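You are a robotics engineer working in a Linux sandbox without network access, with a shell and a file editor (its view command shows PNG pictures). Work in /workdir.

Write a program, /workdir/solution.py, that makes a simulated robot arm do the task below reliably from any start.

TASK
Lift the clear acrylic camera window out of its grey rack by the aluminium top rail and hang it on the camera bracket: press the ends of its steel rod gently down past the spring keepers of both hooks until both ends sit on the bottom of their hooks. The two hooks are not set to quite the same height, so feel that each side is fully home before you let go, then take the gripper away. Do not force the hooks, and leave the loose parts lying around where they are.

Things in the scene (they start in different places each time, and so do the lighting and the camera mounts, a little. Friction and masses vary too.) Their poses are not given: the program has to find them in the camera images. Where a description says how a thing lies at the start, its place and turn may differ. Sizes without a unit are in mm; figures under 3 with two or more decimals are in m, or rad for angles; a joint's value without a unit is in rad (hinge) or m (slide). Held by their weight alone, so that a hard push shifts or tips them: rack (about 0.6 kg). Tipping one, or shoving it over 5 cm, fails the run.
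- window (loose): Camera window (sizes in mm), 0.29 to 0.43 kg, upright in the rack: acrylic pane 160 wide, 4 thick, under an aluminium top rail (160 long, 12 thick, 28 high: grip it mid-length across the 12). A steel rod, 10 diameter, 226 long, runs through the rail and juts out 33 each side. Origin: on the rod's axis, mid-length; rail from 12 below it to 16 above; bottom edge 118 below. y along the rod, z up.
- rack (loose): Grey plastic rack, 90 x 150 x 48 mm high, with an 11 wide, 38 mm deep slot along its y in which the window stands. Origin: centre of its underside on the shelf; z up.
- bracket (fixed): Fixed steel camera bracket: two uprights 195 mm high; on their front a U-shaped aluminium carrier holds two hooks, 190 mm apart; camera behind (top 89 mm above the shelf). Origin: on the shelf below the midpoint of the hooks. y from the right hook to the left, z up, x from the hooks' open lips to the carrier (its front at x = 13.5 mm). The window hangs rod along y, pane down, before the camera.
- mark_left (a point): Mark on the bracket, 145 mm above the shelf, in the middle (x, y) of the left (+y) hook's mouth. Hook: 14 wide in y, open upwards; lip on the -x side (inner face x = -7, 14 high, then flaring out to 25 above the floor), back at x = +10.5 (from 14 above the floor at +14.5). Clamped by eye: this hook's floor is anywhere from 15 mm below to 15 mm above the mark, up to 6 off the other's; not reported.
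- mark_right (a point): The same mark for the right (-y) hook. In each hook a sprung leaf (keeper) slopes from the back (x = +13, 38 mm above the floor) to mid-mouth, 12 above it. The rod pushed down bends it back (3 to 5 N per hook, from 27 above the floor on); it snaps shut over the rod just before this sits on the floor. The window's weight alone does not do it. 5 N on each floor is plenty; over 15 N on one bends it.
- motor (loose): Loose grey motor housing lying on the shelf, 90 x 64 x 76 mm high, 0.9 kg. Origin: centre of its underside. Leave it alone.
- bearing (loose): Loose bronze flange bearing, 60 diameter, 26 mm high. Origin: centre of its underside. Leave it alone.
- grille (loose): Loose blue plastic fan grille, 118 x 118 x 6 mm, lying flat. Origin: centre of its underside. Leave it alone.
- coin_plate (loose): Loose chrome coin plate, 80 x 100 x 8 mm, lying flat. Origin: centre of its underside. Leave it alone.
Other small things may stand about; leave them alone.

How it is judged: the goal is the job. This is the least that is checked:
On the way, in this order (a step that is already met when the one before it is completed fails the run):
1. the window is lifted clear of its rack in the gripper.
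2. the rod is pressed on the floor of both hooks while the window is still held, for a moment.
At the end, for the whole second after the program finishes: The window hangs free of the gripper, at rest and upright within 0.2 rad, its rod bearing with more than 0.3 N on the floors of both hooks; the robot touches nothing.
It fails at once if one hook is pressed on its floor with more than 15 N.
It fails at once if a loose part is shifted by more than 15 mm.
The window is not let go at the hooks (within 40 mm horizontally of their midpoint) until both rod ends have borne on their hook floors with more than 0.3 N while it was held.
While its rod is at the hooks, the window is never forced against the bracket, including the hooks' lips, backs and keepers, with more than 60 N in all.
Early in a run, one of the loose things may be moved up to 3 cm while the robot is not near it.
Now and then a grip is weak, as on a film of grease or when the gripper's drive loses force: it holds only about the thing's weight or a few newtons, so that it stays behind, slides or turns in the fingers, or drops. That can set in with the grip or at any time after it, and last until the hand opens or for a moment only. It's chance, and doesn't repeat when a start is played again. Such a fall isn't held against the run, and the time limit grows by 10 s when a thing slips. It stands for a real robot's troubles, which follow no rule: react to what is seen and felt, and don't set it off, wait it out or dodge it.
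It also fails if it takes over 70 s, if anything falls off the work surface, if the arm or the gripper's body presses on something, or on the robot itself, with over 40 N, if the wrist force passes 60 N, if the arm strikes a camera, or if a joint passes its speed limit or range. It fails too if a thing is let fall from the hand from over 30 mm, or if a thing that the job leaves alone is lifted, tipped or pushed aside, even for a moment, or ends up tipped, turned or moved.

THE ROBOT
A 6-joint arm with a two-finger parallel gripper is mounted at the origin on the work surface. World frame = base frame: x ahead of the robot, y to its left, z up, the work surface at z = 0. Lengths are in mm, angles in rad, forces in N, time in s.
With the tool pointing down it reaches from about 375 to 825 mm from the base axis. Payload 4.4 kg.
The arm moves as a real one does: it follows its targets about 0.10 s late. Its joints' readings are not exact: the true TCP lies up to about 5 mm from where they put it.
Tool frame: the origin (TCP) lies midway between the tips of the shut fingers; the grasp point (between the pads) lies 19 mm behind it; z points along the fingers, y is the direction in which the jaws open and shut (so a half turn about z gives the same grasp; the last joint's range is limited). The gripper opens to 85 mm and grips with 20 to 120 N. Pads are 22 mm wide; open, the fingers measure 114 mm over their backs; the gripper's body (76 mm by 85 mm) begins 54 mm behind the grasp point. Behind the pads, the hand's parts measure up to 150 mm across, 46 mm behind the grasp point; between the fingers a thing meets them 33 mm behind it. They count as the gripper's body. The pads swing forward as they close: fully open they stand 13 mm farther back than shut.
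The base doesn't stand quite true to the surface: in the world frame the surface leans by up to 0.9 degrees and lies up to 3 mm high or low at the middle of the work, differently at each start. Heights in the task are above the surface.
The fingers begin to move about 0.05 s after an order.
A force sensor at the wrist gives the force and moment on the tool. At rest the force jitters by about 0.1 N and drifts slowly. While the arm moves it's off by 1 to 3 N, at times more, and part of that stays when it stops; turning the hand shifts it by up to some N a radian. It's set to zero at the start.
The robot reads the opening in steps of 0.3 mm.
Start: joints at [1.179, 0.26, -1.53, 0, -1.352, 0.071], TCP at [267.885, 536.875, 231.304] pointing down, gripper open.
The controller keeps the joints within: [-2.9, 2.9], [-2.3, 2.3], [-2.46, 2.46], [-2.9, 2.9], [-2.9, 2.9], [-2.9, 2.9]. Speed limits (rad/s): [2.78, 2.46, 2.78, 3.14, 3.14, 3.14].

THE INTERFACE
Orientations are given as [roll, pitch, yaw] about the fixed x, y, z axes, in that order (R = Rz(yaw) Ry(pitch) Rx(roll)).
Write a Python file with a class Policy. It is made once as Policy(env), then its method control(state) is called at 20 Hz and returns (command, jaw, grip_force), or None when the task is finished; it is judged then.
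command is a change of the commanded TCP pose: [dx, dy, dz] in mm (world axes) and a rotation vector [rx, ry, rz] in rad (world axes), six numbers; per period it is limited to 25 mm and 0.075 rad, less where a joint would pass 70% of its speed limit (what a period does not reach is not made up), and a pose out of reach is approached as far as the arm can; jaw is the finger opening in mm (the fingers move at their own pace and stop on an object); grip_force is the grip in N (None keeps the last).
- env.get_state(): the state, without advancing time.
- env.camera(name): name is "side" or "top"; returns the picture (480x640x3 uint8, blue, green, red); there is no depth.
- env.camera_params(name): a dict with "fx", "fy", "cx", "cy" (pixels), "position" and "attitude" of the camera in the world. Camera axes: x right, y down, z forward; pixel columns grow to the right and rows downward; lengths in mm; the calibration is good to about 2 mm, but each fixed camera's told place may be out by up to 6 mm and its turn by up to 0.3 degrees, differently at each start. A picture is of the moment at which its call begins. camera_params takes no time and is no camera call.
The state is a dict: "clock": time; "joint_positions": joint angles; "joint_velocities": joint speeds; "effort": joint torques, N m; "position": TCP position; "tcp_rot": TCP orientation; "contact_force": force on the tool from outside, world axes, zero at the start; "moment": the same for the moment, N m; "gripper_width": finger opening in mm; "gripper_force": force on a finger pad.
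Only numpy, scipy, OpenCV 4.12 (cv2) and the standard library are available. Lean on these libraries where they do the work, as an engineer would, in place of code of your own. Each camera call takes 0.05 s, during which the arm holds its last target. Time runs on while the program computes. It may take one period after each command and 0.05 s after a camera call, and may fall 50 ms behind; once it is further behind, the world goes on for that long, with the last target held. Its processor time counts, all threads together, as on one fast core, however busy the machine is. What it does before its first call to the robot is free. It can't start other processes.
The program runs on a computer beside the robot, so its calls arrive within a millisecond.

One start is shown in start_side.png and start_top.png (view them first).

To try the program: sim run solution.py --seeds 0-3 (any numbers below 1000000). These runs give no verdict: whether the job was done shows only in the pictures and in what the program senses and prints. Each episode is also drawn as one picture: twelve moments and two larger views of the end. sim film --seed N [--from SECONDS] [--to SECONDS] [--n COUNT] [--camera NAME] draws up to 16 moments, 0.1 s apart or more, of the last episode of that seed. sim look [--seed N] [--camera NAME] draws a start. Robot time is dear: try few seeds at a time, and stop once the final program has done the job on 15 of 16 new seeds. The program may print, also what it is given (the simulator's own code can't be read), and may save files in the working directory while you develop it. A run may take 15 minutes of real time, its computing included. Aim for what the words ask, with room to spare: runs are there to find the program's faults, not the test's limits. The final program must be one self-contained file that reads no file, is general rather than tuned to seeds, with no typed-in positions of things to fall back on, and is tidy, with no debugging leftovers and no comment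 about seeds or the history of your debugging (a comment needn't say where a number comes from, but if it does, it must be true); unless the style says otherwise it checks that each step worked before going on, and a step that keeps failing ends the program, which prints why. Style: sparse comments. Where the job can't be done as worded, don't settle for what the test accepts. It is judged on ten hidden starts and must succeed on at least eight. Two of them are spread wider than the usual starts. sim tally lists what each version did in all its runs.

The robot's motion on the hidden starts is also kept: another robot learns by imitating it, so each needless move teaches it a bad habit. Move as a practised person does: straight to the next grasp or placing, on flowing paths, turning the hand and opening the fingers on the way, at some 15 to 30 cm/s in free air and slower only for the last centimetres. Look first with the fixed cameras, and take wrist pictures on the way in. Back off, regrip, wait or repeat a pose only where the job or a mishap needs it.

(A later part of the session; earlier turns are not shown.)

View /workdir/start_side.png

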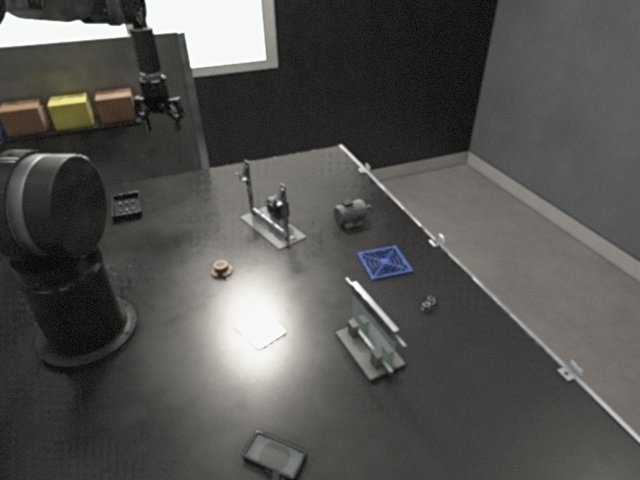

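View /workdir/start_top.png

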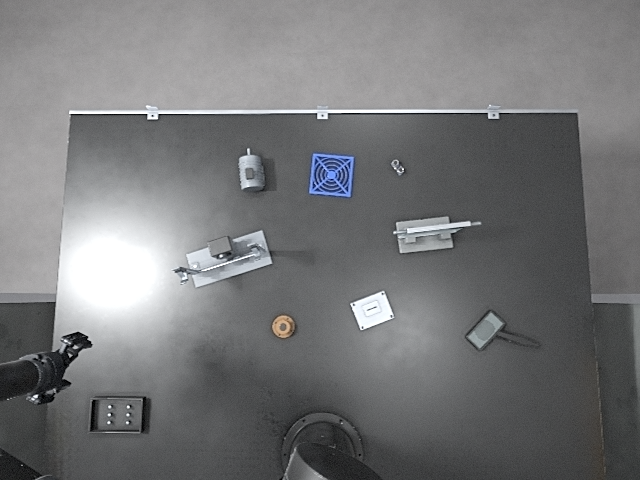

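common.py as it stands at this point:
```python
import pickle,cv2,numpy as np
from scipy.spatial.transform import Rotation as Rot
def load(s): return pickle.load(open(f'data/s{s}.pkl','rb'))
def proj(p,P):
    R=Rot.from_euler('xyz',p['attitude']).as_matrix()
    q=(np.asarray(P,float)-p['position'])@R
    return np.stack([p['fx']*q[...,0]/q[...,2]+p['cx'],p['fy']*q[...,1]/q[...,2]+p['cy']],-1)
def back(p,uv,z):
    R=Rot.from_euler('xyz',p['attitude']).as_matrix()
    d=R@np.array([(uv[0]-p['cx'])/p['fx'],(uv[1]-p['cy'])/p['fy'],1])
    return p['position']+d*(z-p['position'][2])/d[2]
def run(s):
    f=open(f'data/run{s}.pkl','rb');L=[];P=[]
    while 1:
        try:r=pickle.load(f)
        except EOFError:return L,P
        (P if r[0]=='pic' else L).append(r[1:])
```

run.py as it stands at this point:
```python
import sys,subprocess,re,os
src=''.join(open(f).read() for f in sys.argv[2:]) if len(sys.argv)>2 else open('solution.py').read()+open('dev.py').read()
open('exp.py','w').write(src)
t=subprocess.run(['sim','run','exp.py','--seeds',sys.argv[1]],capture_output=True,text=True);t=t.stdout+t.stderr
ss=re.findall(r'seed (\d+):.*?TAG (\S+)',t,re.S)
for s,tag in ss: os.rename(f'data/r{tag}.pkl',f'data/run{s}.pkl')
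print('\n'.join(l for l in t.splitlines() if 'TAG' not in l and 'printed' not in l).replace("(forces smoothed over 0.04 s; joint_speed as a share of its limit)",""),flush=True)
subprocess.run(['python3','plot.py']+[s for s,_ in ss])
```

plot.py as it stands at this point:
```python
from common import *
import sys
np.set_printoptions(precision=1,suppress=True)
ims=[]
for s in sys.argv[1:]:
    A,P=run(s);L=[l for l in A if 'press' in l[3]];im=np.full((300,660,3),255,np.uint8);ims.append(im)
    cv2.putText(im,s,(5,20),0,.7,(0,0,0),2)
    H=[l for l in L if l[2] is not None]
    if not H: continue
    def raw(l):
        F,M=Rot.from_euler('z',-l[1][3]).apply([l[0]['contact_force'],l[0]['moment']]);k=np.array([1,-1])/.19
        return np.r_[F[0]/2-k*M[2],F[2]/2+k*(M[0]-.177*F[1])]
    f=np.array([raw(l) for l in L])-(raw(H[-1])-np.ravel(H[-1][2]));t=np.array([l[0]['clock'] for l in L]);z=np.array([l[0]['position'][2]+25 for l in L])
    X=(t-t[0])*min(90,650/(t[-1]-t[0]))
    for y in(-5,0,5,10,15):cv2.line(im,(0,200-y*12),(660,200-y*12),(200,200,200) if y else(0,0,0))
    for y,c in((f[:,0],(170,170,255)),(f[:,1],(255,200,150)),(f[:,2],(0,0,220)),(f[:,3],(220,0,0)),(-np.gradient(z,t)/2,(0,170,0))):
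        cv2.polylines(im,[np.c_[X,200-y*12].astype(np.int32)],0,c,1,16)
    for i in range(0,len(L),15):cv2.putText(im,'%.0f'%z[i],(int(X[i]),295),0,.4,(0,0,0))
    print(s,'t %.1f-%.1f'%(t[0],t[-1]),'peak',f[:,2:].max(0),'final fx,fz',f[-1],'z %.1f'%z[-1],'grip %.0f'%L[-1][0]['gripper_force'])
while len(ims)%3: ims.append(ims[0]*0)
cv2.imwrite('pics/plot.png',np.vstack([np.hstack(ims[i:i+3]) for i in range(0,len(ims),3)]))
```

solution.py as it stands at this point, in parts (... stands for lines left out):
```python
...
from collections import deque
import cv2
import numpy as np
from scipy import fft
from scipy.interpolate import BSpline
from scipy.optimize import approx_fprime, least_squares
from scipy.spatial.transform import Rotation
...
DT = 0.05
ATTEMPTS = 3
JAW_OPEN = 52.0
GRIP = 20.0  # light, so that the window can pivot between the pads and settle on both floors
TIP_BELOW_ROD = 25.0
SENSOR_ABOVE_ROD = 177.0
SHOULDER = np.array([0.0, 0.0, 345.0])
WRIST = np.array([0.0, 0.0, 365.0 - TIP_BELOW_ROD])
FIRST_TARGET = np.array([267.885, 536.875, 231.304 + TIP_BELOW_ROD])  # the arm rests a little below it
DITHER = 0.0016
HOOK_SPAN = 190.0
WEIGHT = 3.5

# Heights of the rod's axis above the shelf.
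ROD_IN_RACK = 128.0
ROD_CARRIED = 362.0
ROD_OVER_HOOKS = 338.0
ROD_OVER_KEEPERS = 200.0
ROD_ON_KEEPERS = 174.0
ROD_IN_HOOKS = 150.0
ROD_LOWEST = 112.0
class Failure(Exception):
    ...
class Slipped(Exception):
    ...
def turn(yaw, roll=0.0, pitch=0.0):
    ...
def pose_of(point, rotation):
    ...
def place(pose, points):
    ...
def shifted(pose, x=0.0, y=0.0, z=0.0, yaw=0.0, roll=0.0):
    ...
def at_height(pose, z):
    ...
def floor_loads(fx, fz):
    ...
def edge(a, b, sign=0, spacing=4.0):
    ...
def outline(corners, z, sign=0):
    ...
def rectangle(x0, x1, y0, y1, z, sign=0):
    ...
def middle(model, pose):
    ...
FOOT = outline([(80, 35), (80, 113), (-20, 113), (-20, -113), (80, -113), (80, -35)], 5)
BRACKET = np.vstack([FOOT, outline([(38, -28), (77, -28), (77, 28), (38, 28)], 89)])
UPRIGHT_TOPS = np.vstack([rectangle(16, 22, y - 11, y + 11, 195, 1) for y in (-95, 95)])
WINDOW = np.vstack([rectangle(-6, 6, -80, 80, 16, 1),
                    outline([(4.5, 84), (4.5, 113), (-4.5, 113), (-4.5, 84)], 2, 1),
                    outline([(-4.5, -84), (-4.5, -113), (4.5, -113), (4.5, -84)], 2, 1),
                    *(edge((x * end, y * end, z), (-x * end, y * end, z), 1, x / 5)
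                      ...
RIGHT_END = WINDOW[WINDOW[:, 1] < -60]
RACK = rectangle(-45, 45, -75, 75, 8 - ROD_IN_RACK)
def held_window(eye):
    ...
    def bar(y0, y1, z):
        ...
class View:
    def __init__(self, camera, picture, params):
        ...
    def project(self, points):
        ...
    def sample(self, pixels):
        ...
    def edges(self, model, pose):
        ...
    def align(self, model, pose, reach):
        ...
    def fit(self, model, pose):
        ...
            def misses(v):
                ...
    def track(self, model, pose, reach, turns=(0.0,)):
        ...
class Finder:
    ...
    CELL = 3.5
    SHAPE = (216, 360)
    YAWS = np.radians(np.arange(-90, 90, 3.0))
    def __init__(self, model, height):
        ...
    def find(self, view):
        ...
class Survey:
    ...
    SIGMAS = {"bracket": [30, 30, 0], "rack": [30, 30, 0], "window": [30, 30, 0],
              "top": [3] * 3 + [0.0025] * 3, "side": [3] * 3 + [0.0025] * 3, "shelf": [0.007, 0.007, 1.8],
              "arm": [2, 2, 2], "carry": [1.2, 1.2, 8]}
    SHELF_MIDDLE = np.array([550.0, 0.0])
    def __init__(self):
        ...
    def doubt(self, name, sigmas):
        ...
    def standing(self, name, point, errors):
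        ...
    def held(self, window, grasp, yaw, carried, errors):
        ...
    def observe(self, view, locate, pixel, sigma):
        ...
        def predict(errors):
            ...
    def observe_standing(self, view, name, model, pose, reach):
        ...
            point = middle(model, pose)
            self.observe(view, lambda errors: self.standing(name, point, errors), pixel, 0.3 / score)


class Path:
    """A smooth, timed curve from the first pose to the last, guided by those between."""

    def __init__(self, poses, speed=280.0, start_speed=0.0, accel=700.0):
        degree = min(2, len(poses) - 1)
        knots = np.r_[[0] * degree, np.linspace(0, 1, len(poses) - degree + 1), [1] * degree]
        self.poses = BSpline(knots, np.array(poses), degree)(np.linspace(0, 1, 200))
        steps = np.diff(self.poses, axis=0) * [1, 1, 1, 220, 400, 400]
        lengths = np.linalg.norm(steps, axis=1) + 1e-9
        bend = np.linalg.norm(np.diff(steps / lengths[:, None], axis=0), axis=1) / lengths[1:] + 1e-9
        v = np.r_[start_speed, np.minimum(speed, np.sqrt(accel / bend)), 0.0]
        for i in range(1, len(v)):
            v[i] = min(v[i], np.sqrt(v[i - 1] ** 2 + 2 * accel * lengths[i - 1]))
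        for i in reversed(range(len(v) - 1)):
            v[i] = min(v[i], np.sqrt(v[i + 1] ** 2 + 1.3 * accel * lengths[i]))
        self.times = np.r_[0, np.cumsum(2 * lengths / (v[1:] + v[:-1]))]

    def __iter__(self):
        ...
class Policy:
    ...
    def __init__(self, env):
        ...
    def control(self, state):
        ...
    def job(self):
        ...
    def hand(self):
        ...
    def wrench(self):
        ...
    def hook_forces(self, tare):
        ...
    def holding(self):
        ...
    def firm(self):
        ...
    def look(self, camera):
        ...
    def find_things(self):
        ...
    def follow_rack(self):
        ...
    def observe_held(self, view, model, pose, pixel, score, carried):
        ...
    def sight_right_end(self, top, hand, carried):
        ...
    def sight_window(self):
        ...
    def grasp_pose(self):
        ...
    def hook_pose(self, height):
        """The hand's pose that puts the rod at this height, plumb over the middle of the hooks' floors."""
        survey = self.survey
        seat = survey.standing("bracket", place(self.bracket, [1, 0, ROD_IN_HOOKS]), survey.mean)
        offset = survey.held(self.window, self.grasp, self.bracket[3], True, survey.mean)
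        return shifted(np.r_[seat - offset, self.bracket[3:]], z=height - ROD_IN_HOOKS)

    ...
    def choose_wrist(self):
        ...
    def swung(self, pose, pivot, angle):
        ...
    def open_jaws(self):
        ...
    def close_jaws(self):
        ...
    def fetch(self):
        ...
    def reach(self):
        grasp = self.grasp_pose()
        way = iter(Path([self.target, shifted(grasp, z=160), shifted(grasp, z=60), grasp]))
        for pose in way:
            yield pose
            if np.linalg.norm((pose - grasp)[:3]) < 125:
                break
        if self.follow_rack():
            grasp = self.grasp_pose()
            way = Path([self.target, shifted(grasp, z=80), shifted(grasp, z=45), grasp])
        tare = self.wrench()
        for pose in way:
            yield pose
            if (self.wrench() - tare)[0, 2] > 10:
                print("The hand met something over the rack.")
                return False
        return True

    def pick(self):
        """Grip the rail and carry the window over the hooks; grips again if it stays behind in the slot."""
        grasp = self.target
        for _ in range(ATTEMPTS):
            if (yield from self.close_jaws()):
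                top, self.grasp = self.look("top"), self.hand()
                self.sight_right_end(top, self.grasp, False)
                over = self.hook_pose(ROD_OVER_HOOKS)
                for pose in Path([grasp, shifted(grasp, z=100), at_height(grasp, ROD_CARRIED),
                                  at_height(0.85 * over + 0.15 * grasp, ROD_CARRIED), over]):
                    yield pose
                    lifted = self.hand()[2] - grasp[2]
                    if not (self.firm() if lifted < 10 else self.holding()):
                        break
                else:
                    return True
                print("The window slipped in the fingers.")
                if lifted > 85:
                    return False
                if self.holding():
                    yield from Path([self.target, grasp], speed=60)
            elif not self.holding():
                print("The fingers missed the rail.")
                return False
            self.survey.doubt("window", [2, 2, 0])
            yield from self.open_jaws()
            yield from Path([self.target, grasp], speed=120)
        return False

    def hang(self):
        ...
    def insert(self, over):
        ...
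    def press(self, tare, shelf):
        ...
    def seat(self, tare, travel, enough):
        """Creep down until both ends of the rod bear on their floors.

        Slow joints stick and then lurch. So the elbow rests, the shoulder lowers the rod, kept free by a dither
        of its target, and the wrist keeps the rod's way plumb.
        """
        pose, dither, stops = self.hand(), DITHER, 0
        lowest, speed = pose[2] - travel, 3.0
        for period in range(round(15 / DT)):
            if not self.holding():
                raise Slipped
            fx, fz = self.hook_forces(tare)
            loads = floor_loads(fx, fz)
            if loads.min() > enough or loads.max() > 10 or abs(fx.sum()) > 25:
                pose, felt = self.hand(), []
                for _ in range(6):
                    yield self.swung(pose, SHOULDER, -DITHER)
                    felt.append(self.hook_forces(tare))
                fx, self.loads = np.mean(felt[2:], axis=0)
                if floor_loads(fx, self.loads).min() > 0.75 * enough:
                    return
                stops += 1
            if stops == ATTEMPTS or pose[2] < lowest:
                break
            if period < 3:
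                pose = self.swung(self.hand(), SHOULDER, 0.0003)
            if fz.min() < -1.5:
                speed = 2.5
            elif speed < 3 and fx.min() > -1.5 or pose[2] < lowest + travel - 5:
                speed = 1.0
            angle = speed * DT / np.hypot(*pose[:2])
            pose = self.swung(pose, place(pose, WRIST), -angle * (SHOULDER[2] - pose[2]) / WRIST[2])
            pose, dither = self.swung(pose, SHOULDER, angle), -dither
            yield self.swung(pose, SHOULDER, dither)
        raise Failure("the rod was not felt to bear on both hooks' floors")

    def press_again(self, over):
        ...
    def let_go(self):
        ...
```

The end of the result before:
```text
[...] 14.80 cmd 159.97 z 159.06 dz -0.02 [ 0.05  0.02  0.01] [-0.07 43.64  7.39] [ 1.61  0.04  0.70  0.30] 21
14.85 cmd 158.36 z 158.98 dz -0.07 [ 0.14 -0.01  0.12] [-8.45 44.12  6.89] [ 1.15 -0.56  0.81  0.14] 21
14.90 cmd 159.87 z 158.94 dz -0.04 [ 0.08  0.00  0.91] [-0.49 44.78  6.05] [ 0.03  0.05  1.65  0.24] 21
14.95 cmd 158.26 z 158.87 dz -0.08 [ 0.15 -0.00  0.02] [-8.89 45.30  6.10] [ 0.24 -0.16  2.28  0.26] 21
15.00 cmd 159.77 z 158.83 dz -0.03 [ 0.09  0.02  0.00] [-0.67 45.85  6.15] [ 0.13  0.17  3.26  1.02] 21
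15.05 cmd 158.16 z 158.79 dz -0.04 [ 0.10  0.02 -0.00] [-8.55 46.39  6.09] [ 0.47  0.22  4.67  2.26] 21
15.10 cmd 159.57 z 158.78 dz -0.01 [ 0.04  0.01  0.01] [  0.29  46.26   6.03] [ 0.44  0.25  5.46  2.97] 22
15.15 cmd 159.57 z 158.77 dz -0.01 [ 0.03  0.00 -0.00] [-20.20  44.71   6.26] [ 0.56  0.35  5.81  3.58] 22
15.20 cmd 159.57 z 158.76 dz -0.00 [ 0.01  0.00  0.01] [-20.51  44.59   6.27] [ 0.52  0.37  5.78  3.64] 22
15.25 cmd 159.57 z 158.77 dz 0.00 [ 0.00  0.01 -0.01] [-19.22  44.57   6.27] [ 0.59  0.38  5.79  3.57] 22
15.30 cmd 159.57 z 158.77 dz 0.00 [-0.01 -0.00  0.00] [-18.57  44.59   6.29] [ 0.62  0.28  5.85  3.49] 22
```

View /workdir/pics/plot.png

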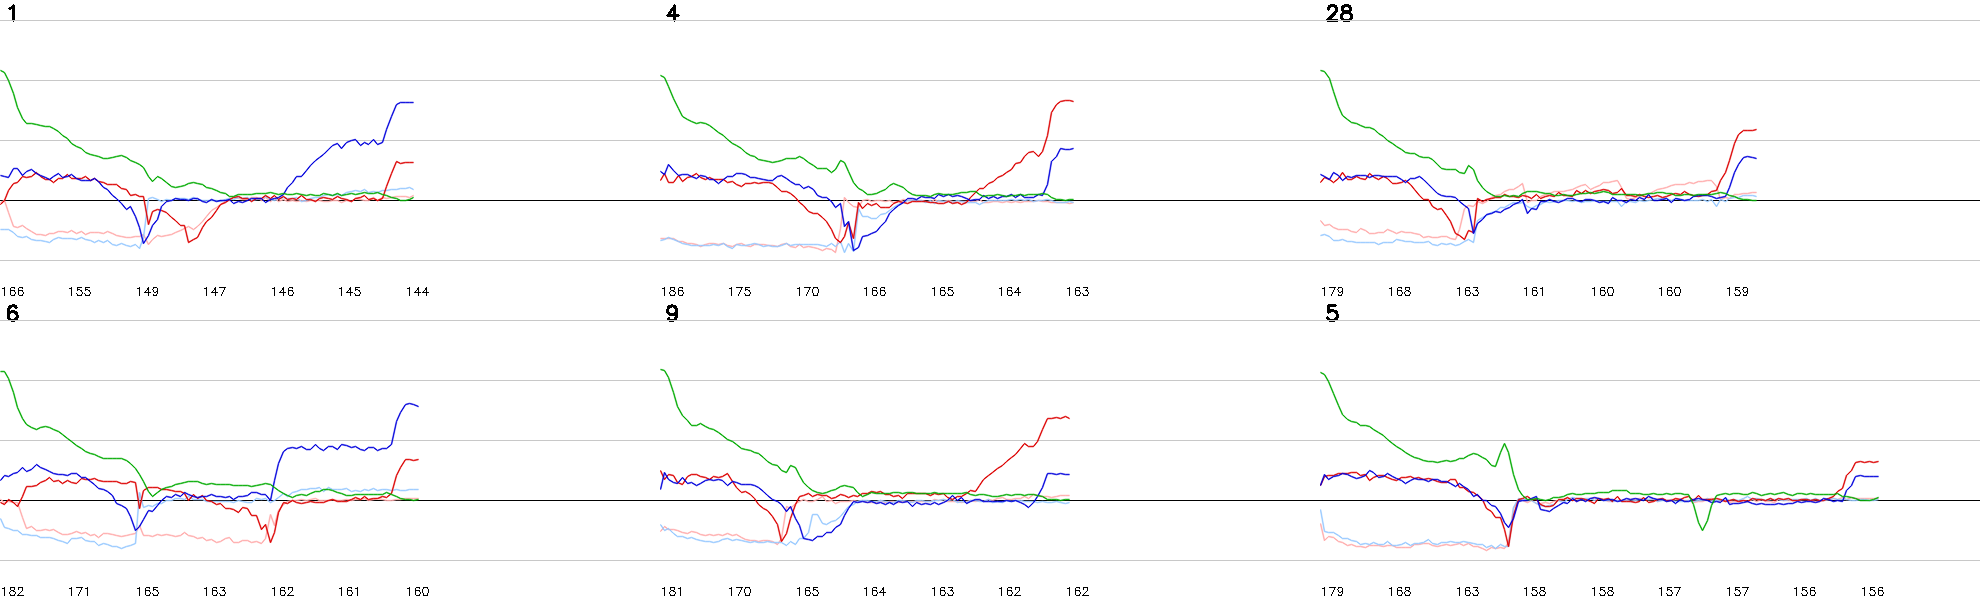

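```bash
cd /workdir; cat > j3.py <<'E'
from common import *
import sys
np.set_printoptions(precision=2,suppress=True,linewidth=200)
for s in sys.argv[1:]:
    A=run(s)[0];L=[l for l in A if 'seat' in l[3]]
    if not L: continue
    q=np.array([l[0]['joint_positions'][2] for l in L]);e=np.array([l[0]['effort'][2] for l in L])
    print(s,((q-q[2])*1e3)[[0,1,2,3,4,5,6,8,12,20,-1]],e[::8].round())
E
python3 j3.py 1 4 28 6 9 5; cat > prof.py <<'E'
from common import *
import sys
ims=[]
for s in sys.argv[1:]:
    A=run(s)[0];t=np.array([l[0]['clock'] for l in A]);p=np.array([l[0]['position'] for l in A]);v=np.linalg.norm(np.diff(p,axis=0),axis=1)/np.diff(t)
    im=np.full((380,950,3),255,np.uint8);k=min(50,940/t[-1])
    for x in range(int(t[-1])+1):cv2.line(im,(int(x*k),0),(int(x*k),380),(225,)*3)
    for y in(100,200,300):cv2.line(im,(0,370-y),(950,370-y),(225,)*3)
    for T,y,c in((t[1:],v,(0,0,220)),(t,p[:,2],(200,0,0)),(t,np.array([l[0]['gripper_width'] for l in A]),(0,150,0))):cv2.polylines(im,[np.c_[T*k,370-y].astype(np.int32)],0,c,1,16)
    cv2.putText(im,s,(5,20),0,.7,0,2);ims.append(im)
if len(ims)%2:ims.append(im*0)
cv2.imwrite('pics/prof.png',np.vstack([np.hstack(ims[i:i+2]) for i in range(0,len(ims),2)]))
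E
python3 prof.py 1 4 28 5
```

View /workdir/pics/prof.png

```text
1 [ 0.33  0.17  0.   -0.14 -0.22 -0.23 -0.24 -0.24 -0.24 -0.2  -0.12] [15. 14. 15. 17. 18. 20. 21. 22.]
4 [ 0.55  0.31  0.   -0.39 -0.73 -0.91 -0.95 -0.91 -0.91 -0.88 -0.8 ] [13. 16. 23. 30. 37. 44. 50.]
28 [ 0.54  0.28  0.   -0.3  -0.57 -0.65 -0.64 -0.63 -0.61 -0.6  -0.54] [13. 15. 20. 25. 29. 34. 38. 43. 45.]
6 [0.02 0.   0.   0.02 0.03 0.02 0.01 0.02 0.01 0.   0.13] [12. 10. 10. 10. 10.  9.  8.  8.]
9 [ 0.54  0.3   0.   -0.25 -0.41 -0.46 -0.47 -0.45 -0.44 -0.42 -0.35] [15. 15. 19. 22. 25. 28. 31. 34. 35.]
5 [ 0.61  0.34  0.   -0.41 -0.85 -1.29 -1.42 -1.37 -1.39 -1.39  0.67] [14. 19. 30. 40. 51. 62. 63. 58. 53. 48. 43.]
```

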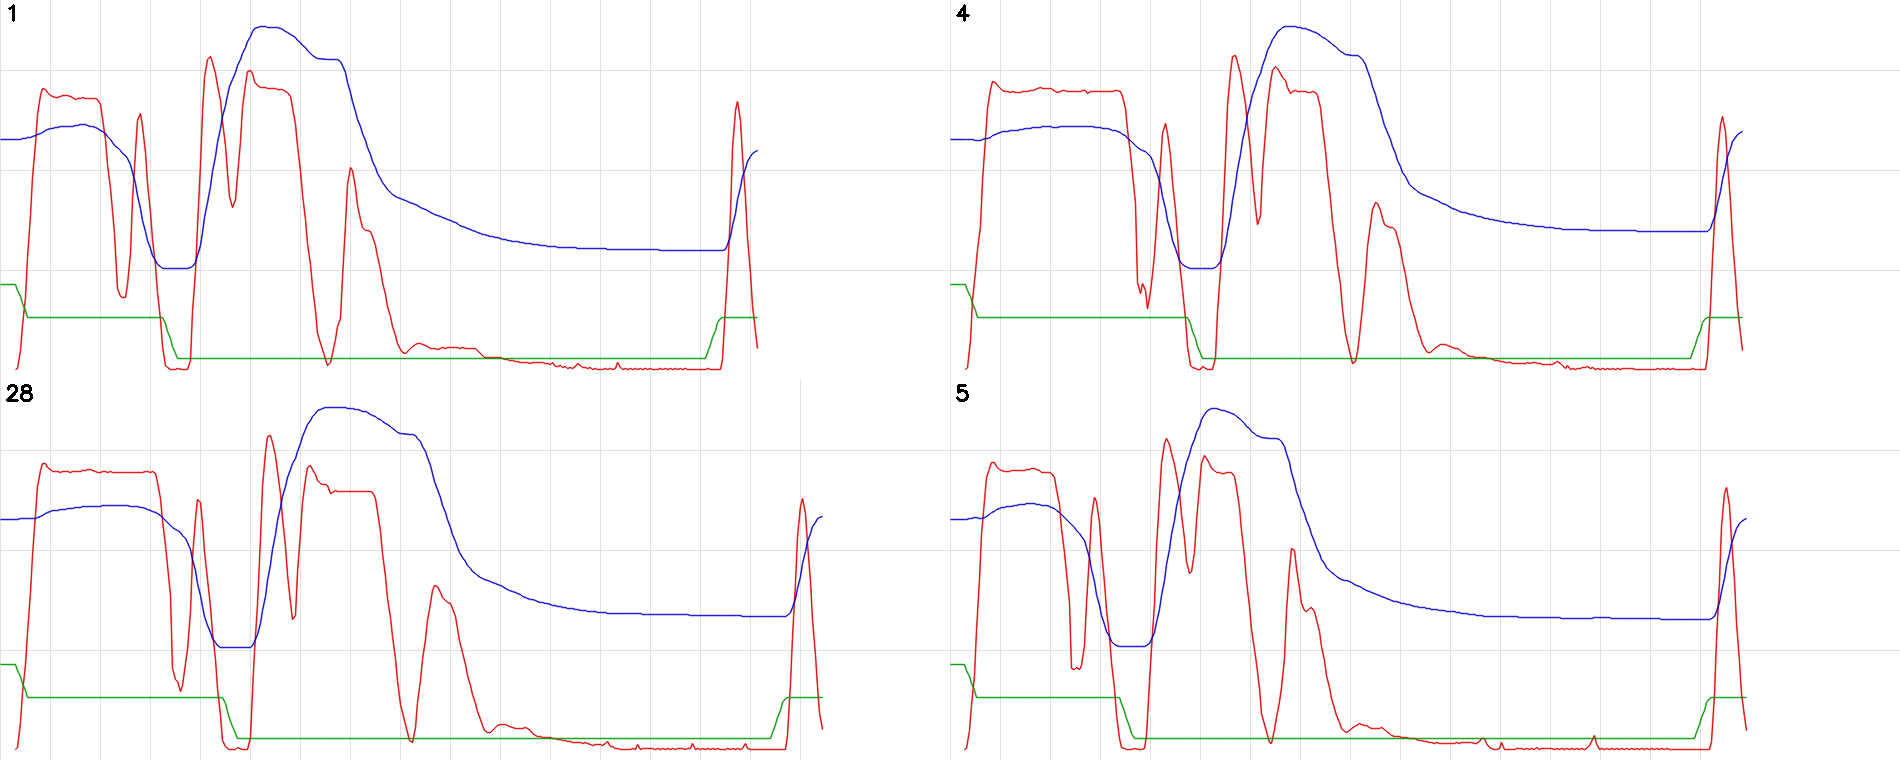

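```bash
cd /workdir; python3 - <<'E'
t=open('solution.py').read()
def R(a,b):
    global t
    assert t.count(a)==1,a
    t=t.replace(a,b)
R('''        pose, dither, stops = self.hand(), DITHER, 0
        lowest, speed = pose[2] - travel, 3.0
        for period in range(round(15 / DT)):
''','''        pose, dither, stops = self.swung(self.hand(), SHOULDER, 0.0003), DITHER, 0
        first, speed, snapping = pose[2], 2.5, False
        last_bend = self.state["joint_positions"][2] - 0.0002
        while stops < ATTEMPTS and pose[2] > first - travel:
''')
a=t.index("            if stops == ATTEMPTS or");z=t.index("            angle = speed * DT")
t=t[:a]+'''            if fz.min() < -1.5:
                speed, snapping = 2.5, True
            elif snapping and fx.min() > -1.5 or pose[2] < first - 5:
                speed = 1.2
            swivel, lean, bend = self.state["joint_positions"][:3]
            elbow = SHOULDER + turn(swivel, pitch=lean).apply([0, 0, UPPER_ARM])
            pose, last_bend = self.swung(pose, elbow, last_bend - bend), bend
'''+t[z:]
R("WRIST = np","UPPER_ARM = 376.0\nWRIST = np")
a=t.index("        way = iter(Path");z=t.index("        if self.follow_rack")
t=t[:a]+'''        way = np.array(list(Path([self.target, shifted(grasp, z=180), shifted(grasp, z=20), grasp])))
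        near = np.argmax(np.linalg.norm(way - grasp, axis=1) < 130)
        yield from way[:near]
        yield way[near:near + 2].mean(axis=0)  # held for two periods, as the picture takes one
        way = way[near + 2:]
'''+t[z:]
R("np.sqrt(accel / bend)","np.sqrt(1.4 * accel / bend)")
R("shifted(grasp, z=100), at_height(grasp","shifted(grasp, z=70), at_height(grasp")
R("speed=280.0, start_speed=0.0,","speed=270.0,");R("np.r_[start_speed,","np.r_[0.0,")
R("[1, 0, ROD_IN_HOOKS]","[1.5, 0, ROD_IN_HOOKS]")
open('solution.py','w').write(t)
E
cat > inj.py <<'E'

_D = Policy
class Policy(_D):
    fired = 0
    def control(s, st):
        r = super().control(st)
        if r is None: return r
        z = st['position'][2] + 25; s.up = getattr(s, 'up', False) or (z > 330 and s.holding())
        if not s.fired and s.holding() and (FAULT == 'stay' and z > 138 or FAULT == 'drop' and s.up and z < 205): s.fired = st['clock']
        if s.fired and st['clock'] < s.fired + 0.2 and s.jaw == 0: return r[0], 14.5, r[2]
        return r
    def hook_pose(s, h):
        p = super().hook_pose(h)
        return shifted(p, **{'y': dict(y=11), 'xm': dict(x=-7), 'xp': dict(x=7)}.get(FAULT, {}))
    def close_jaws(s):
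        if FAULT != 'roll': return (yield from super().close_jaws())
        g = s.target
        yield from Path([g, shifted(g, z=14, roll=0.1)]); yield from [s.target] * 3
        r = yield from super().close_jaws()
        yield from Path([s.target, shifted(s.target, z=20), shifted(g, z=35)])
        s.g0 = g
        return r
    def pick(s):
        if FAULT != 'roll': return (yield from super().pick())
        yield from s.close_jaws(); s.grasp = s.g0; o = s.hook_pose(338)
        yield from Path([s.target, at_height(s.g0, 362), at_height(.85 * o + .15 * s.g0, 362), o]); return True
    def choose_wrist(s):
        super().choose_wrist()
        if FAULT == 'flip': s.tool = turn(-np.pi / 2, np.pi)
E
cat > f.sh <<'E'
S=""; for p in "$@"; do echo "FAULT='${p%:*}'" > fault.py; echo "== $p"; python3 run.py ${p#*:} solution.py dev.py fault.py inj.py | grep -v '1 run'; S="$S ${p#*:}"; done; python3 plot.py $S >/dev/null
E
bash f.sh stay:7 drop:8 y:10 xm:11 xp:12 roll:13 flip:16; python3 j3.py 7 10 11 12 13 16
```

View /workdir/pics/plot.png

```text
== stay:7
seed 7: ran (22.04 s, 0.49 s of it while the program computed)
  peaks : {'wrist_N': 9.41, 'joint_speed': 0.27}
    The window slipped in the fingers.
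     | top0 0.82 r0.00 [ 1.5 -0.1 -0. ] | top0 0.81 r0.00 [ 1.9 -1.3  0.1] | side1 0.73 r0.00 [-0.1 -0.2 -7.3]
    Hung: the hooks' floors bore 7.0 N (left) and 2.9 N (right) before letting go.
    after: spread [0.2 0.2 0. ] score 0.70
seed 7 drawn, picture: /workdir/pics/film_101_7.png
7 t 14.8-19.1 peak [7.1 3. ] final fx,fz [0.6 0.1 7.  2.9] z 145.9 grip 22
== drop:8
seed 8: ran (15.4 s, 0.3 s of it while the program computed)
  peaks : {'wrist_N': 14.63, 'joint_speed': 0.23}
    The window slipped out of the fingers at the hooks.
     | side1 0.52 r-0.00 [-1.  -0.2 -1.9]
    Hung: the hooks' floors bore 3.8 N (left) and 4.3 N (right) before letting go.
    after: spread [0. 0. 0.] score 0.45
seed 8 drawn, picture: /workdir/pics/film_102_8.png
8 t 9.8-12.4 peak [9.7 9.3] final fx,fz [-0.4  0.3  3.9  4.2] z 172.2 grip 25
== y:10
seed 10: ran (15.58 s, 0.43 s of it while the program computed)
  peaks : {'wrist_N': 33.49, 'joint_speed': 0.22}
    The window caught on the bracket.
    The window caught on the bracket.
    The window caught on the bracket.
    Giving up: the window keeps catching on the bracket
seed 10 drawn, picture: /workdir/pics/film_103_10.png
== xm:11
seed 11: ran (18.69 s, 0.29 s of it while the program computed)
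  peaks : {'wrist_N': 16.28, 'joint_speed': 0.3}
     | side1 0.73 r-0.00 [ 4.2  2.7 -4.2] | top1 0.68 r-0.00 [-0.1  2.1 -0.6]
    Hung: the hooks' floors bore 2.9 N (left) and 5.8 N (right) before letting go.
    after: spread [0.2 0.4 0. ] score 0.53
seed 11 drawn, picture: /workdir/pics/film_104_11.png
11 t 11.0-15.7 peak [7.3 9.3] final fx,fz [-0.1  0.1  3.   5.7] z 141.3 grip 22
== xp:12
seed 12: ran (18.98 s, 0.28 s of it while the program computed)
  peaks : {'wrist_N': 23.29, 'joint_speed': 0.32}
     | top0 0.79 r0.00 [-1.2 -0.1  0. ] | side1 0.68 r0.00 [ 1.7 -0.5 -3.5] | top1 0.72 r0.00 [1.6 0.2 0.1]
    Hung: the hooks' floors bore 7.2 N (left) and 3.0 N (right) before letting go.
    after: spread [0.  0.2 0. ] score 0.63
seed 12 drawn, picture: /workdir/pics/film_105_12.png
12 t 8.0-16.0 peak [ 9.6 13.3] final fx,fz [ 0.4 -0.2  7.1  3.1] z 152.1 grip 26
== roll:13
seed 13: ran (17.62 s, 0.32 s of it while the program computed)
  peaks : {'wrist_N': 40.17, 'joint_speed': 0.31}
     | side1 0.74 r-0.09 [-2.8  0.8 11. ] | top1 0.66 r-0.09 [ 1.6  0.8 -0.7]
    Hung: the hooks' floors bore 7.8 N (left) and 2.3 N (right) before letting go.
    after: spread [0. 0. 0.] score 0.58
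seed 13 drawn, picture: /workdir/pics/film_106_13.png
13 t 10.2-14.7 peak [7.9 2.5] final fx,fz [ 0.4 -0.1  7.9  2.3] z 168.3 grip 23
== flip:16
seed 16: ran (16.65 s, 0.25 s of it while the program computed)
  peaks : {'wrist_N': 8.39, 'joint_speed': 0.25}
     | top0 0.74 r-0.00 [ 0.8 -0.3 -0. ] | side1 0.70 r0.00 [ 0.2 -0.4 -3.5]
    Hung: the hooks' floors bore 3.3 N (left) and 7.7 N (right) before letting go.
    after: spread [0. 0. 0.] score 0.64
seed 16 drawn, picture: /workdir/pics/film_107_16.png
16 t 9.8-13.7 peak [3.3 7.8] final fx,fz [0.4 0.1 3.2 7.8] z 163.3 grip 25
7 [ 0.15  0.03  0.    0.01  0.    0.02 -0.01 -0.05  0.06  0.06  0.1 ] [12. 12. 13. 15.]
11 [-0.01  0.01  0.   -0.01 -0.01 -0.   -0.   -0.02  0.01  0.01  0.11] [27. 21. 22. 24. 26. 27. 29. 30.]
12 [ 0.02  0.    0.    0.02 -0.01  0.03  0.02  0.01 -0.    0.03  0.12] [13. 13. 14. 16. 17. 19.]
13 [ 0.61  0.33  0.   -0.3  -0.54 -0.66 -0.75 -0.93 -0.91 -0.9  -0.81] [14. 14. 15. 16. 18. 20. 21.]
16 [ 0.36  0.11  0.    0.   -0.01  0.01  0.01  0.   -0.03  0.07  0.1 ] [10. 13. 14. 16. 18. 18.]
```

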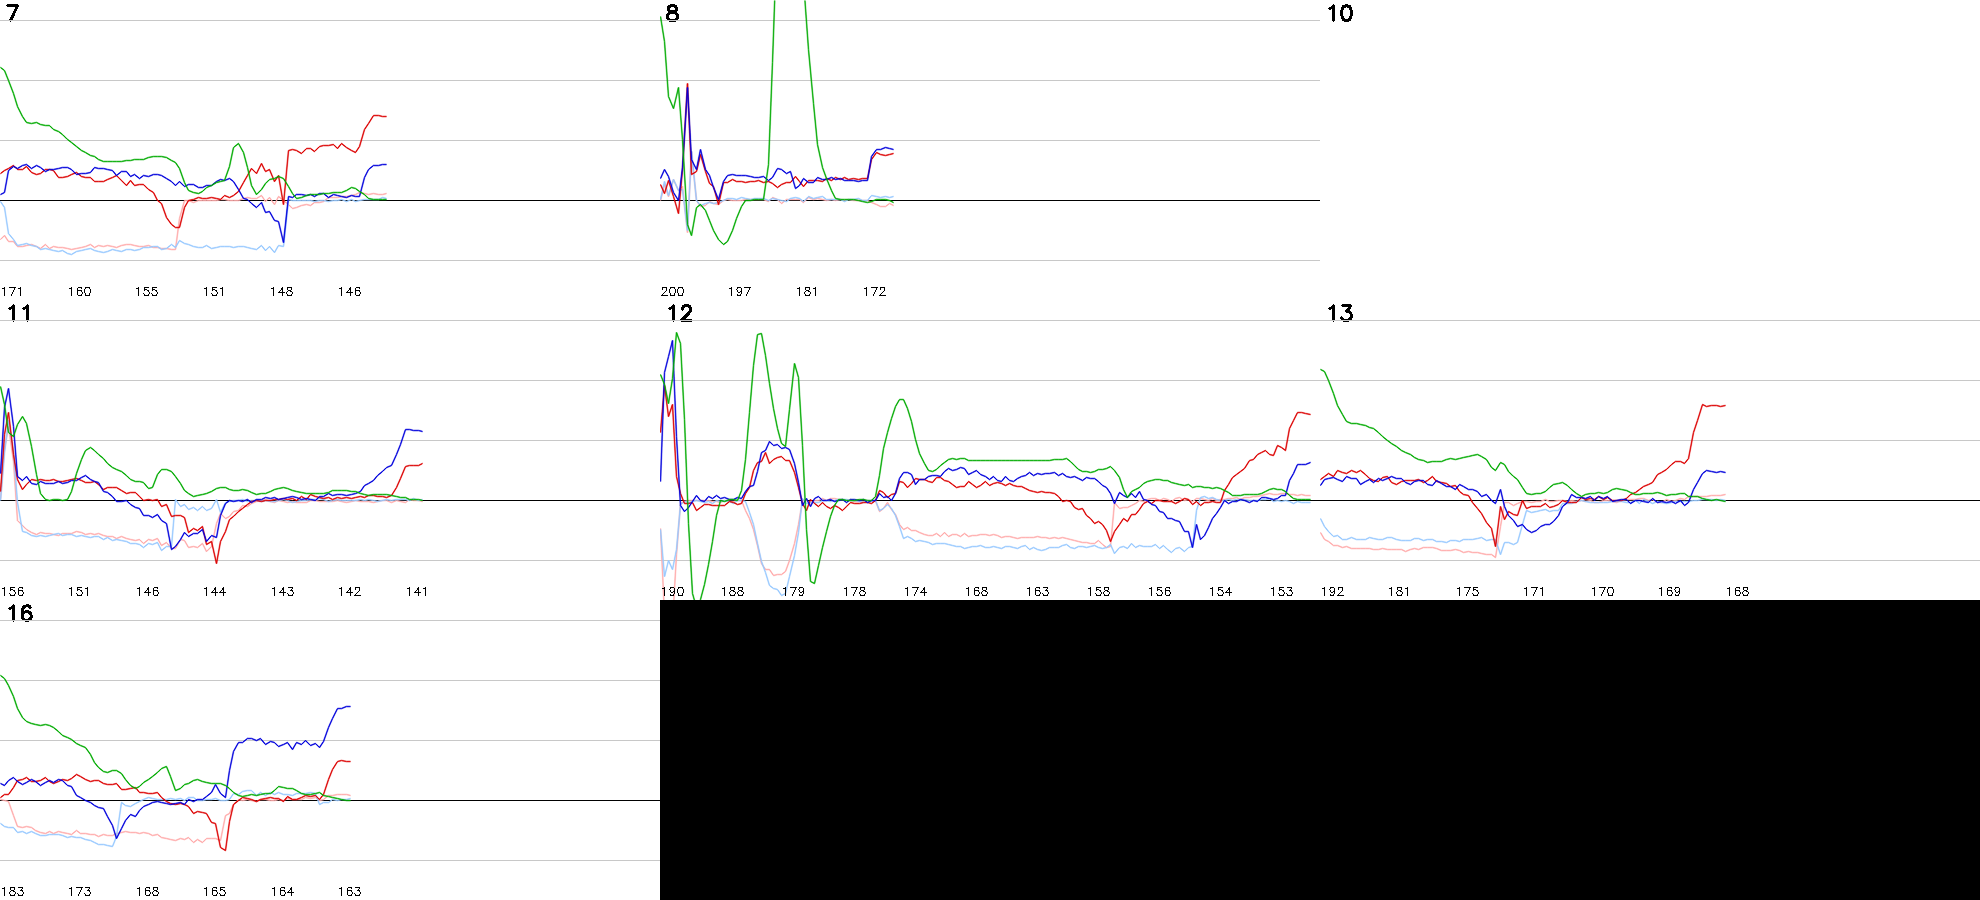

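```bash
cd /workdir; cat > parts.py <<'E'
from common import run
from solution import *
np.set_printoptions(precision=1,suppress=True,linewidth=200)
def hand(st,k=1):
    r=Rotation.from_euler('xyz',st['tcp_rot'])*turn(k*np.pi/2,np.pi).inv();return pose_of(st['position']+r.apply([0,0,25]),r)
A=[]
for s in '1 4 5 6 9 28 15 11 12 8 10'.split():
    L,P=run(s);n,im,p,st=[q for q in P if q[0]=='side' and q[3]['gripper_width']<20][0];S=View(n,im,p);h=hand(st);m=held_window(turn(-h[3]).apply(S.origin-h[:3]));row=[]
    for sel in (abs(m[:,2])<5.5,m[:,2]<-106,m[:,2]>5.5):
        sc=[]
        for dz in range(-6,7):
            mm=m.copy();mm[sel,2]+=dz;sc.append(S.align(mm,h,7)[1])
        row.append(np.argmax(sc)-6)
    A.append(row)
print(np.array(A).T)
L,P=run('10');r=[]
for l in L:
    if l[2] is not None and abs(np.array(l[2])).max()>1.5 or abs(l[0]['contact_force']).max()>10: print('%.2f'%l[0]['clock'],l[3],turn(-l[4][3]).apply((hand(l[0])-l[4])[:3]),'roll %.2f'%l[1][4],np.ravel(l[2]),l[0]['contact_force'])
for n,im,p,st in [q for q in P if q[3]['position'][2]>280]+run('8')[1][-1:]*2:
    c=View(n,im,p).project(st['position']-[0,0,40]);r.append(cv2.resize(cv2.getRectSubPix(im,(150,150),tuple(c)),(450,450),interpolation=cv2.INTER_CUBIC))
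cv2.imwrite('pics/e.png',np.vstack([np.hstack(r[i:i+4]) for i in(0,4)]))
print([(round(l[0]['clock'],1),l[3]) for l in run('13')[0] if abs(l[0]['contact_force']).max()>20])
E
python3 parts.py
```

View /workdir/pics/e.png

```text
[[ 0  1  1 -2  0 -2 -4 -1  0 -2  1]
 [ 3  1  3  6  2  1  6 -1 -1  3  3]
 [-6  0 -2 -6 -4  0 -6  3  2 -1 -3]]
8.67 hang/insert [  5.4   9.2 301.6] roll 0.00 [-1.9 -0.2  1.6 -0.1] [-2.  -2.7 -0.9]
8.72 hang/insert [  4.6   9.3 293.4] roll 0.00 [-2.8 -0.8  0.8 -0. ] [-3.3 -2.2 -1.6]
8.77 hang/insert [  4.4   9.4 285.3] roll 0.00 [-2.7 -0.9 -0.6 -0.7] [-3.1 -3.  -3.8]
8.82 hang/insert [  4.3   9.5 277.3] roll 0.00 [-2.7 -0.1  0.6  2.8] [-3.  -2.   1.1]
8.87 hang/__iter__ [  4.5   9.5 269.9] roll 0.00 [-3.4 -0.5  6.9  2.7] [-3.  -6.7  7.3]
8.92 hang/__iter__ [  4.8   9.5 262.8] roll 0.00 [None] [-1.6 -8.2 10.1]
8.97 hang/__iter__ [  3.9   9.3 257.1] roll 0.00 [None] [  0.7 -13.1  15.1]
9.02 hang/__iter__ [  2.8   9.1 254.7] roll 0.00 [None] [  1.8 -15.2  18. ]
11.43 hang/insert [  4.7   4.2 284.7] roll -0.30 [-2.2 -1.4  1.4  0.2] [-3.2 -3.  -0.9]
11.47 hang/insert [  4.7   4.3 276.7] roll -0.30 [-1.7 -0.9 -0.5 -0.1] [-2.4 -2.7 -3. ]
11.53 hang/__iter__ [  4.8   4.2 269.1] roll -0.30 [-2.4 -2.3  5.3  9.8] [ -2.5 -10.2  12.7]
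13.13 hang/insert [  5.7   5.3 284.1] roll -0.30 [-0.5 -0.4 -1.6 -0.4] [-0.2 -1.8 -3.9]
13.23 hang/insert [  5.5   5.6 268.9] roll -0.30 [-1.5 -1.   0.   0.4] [-1.6 -3.  -1.5]
13.28 hang/insert [  5.8   6.  261.7] roll -0.30 [-2.2 -1.3 -0.3 -0.4] [-2.5 -3.4 -2.6]
13.33 hang/__iter__ [  6.    6.1 254.6] roll -0.30 [-2.8 -2.5  6.9 15.8] [ -1.2 -16.2  19.7]
13.38 hang/__iter__ [  6.4   4.6 248.8] roll -0.30 [None] [  2.3 -23.5  27. ]
13.43 hang/__iter__ [  5.8   3.4 244.2] roll -0.30 [None] [  3.9 -26.   26.7]
13.48 hang/__iter__ [  4.8   3.1 242.2] roll -0.30 [None] [  3.7 -23.4  23.2]
13.53 hang/__iter__ [  4.8   3.1 242.1] roll -0.30 [None] [  2.2 -15.   16.2]
[(3.8, 'fetch/pick/close_jaws/__iter__'), (3.9, 'fetch/pick/close_jaws/__iter__'), (3.9, 'fetch/pick/close_jaws/__iter__'), (4.0, 'fetch/pick/close_jaws/__iter__'), (4.0, 'fetch/pick/close_jaws/__iter__')]
```

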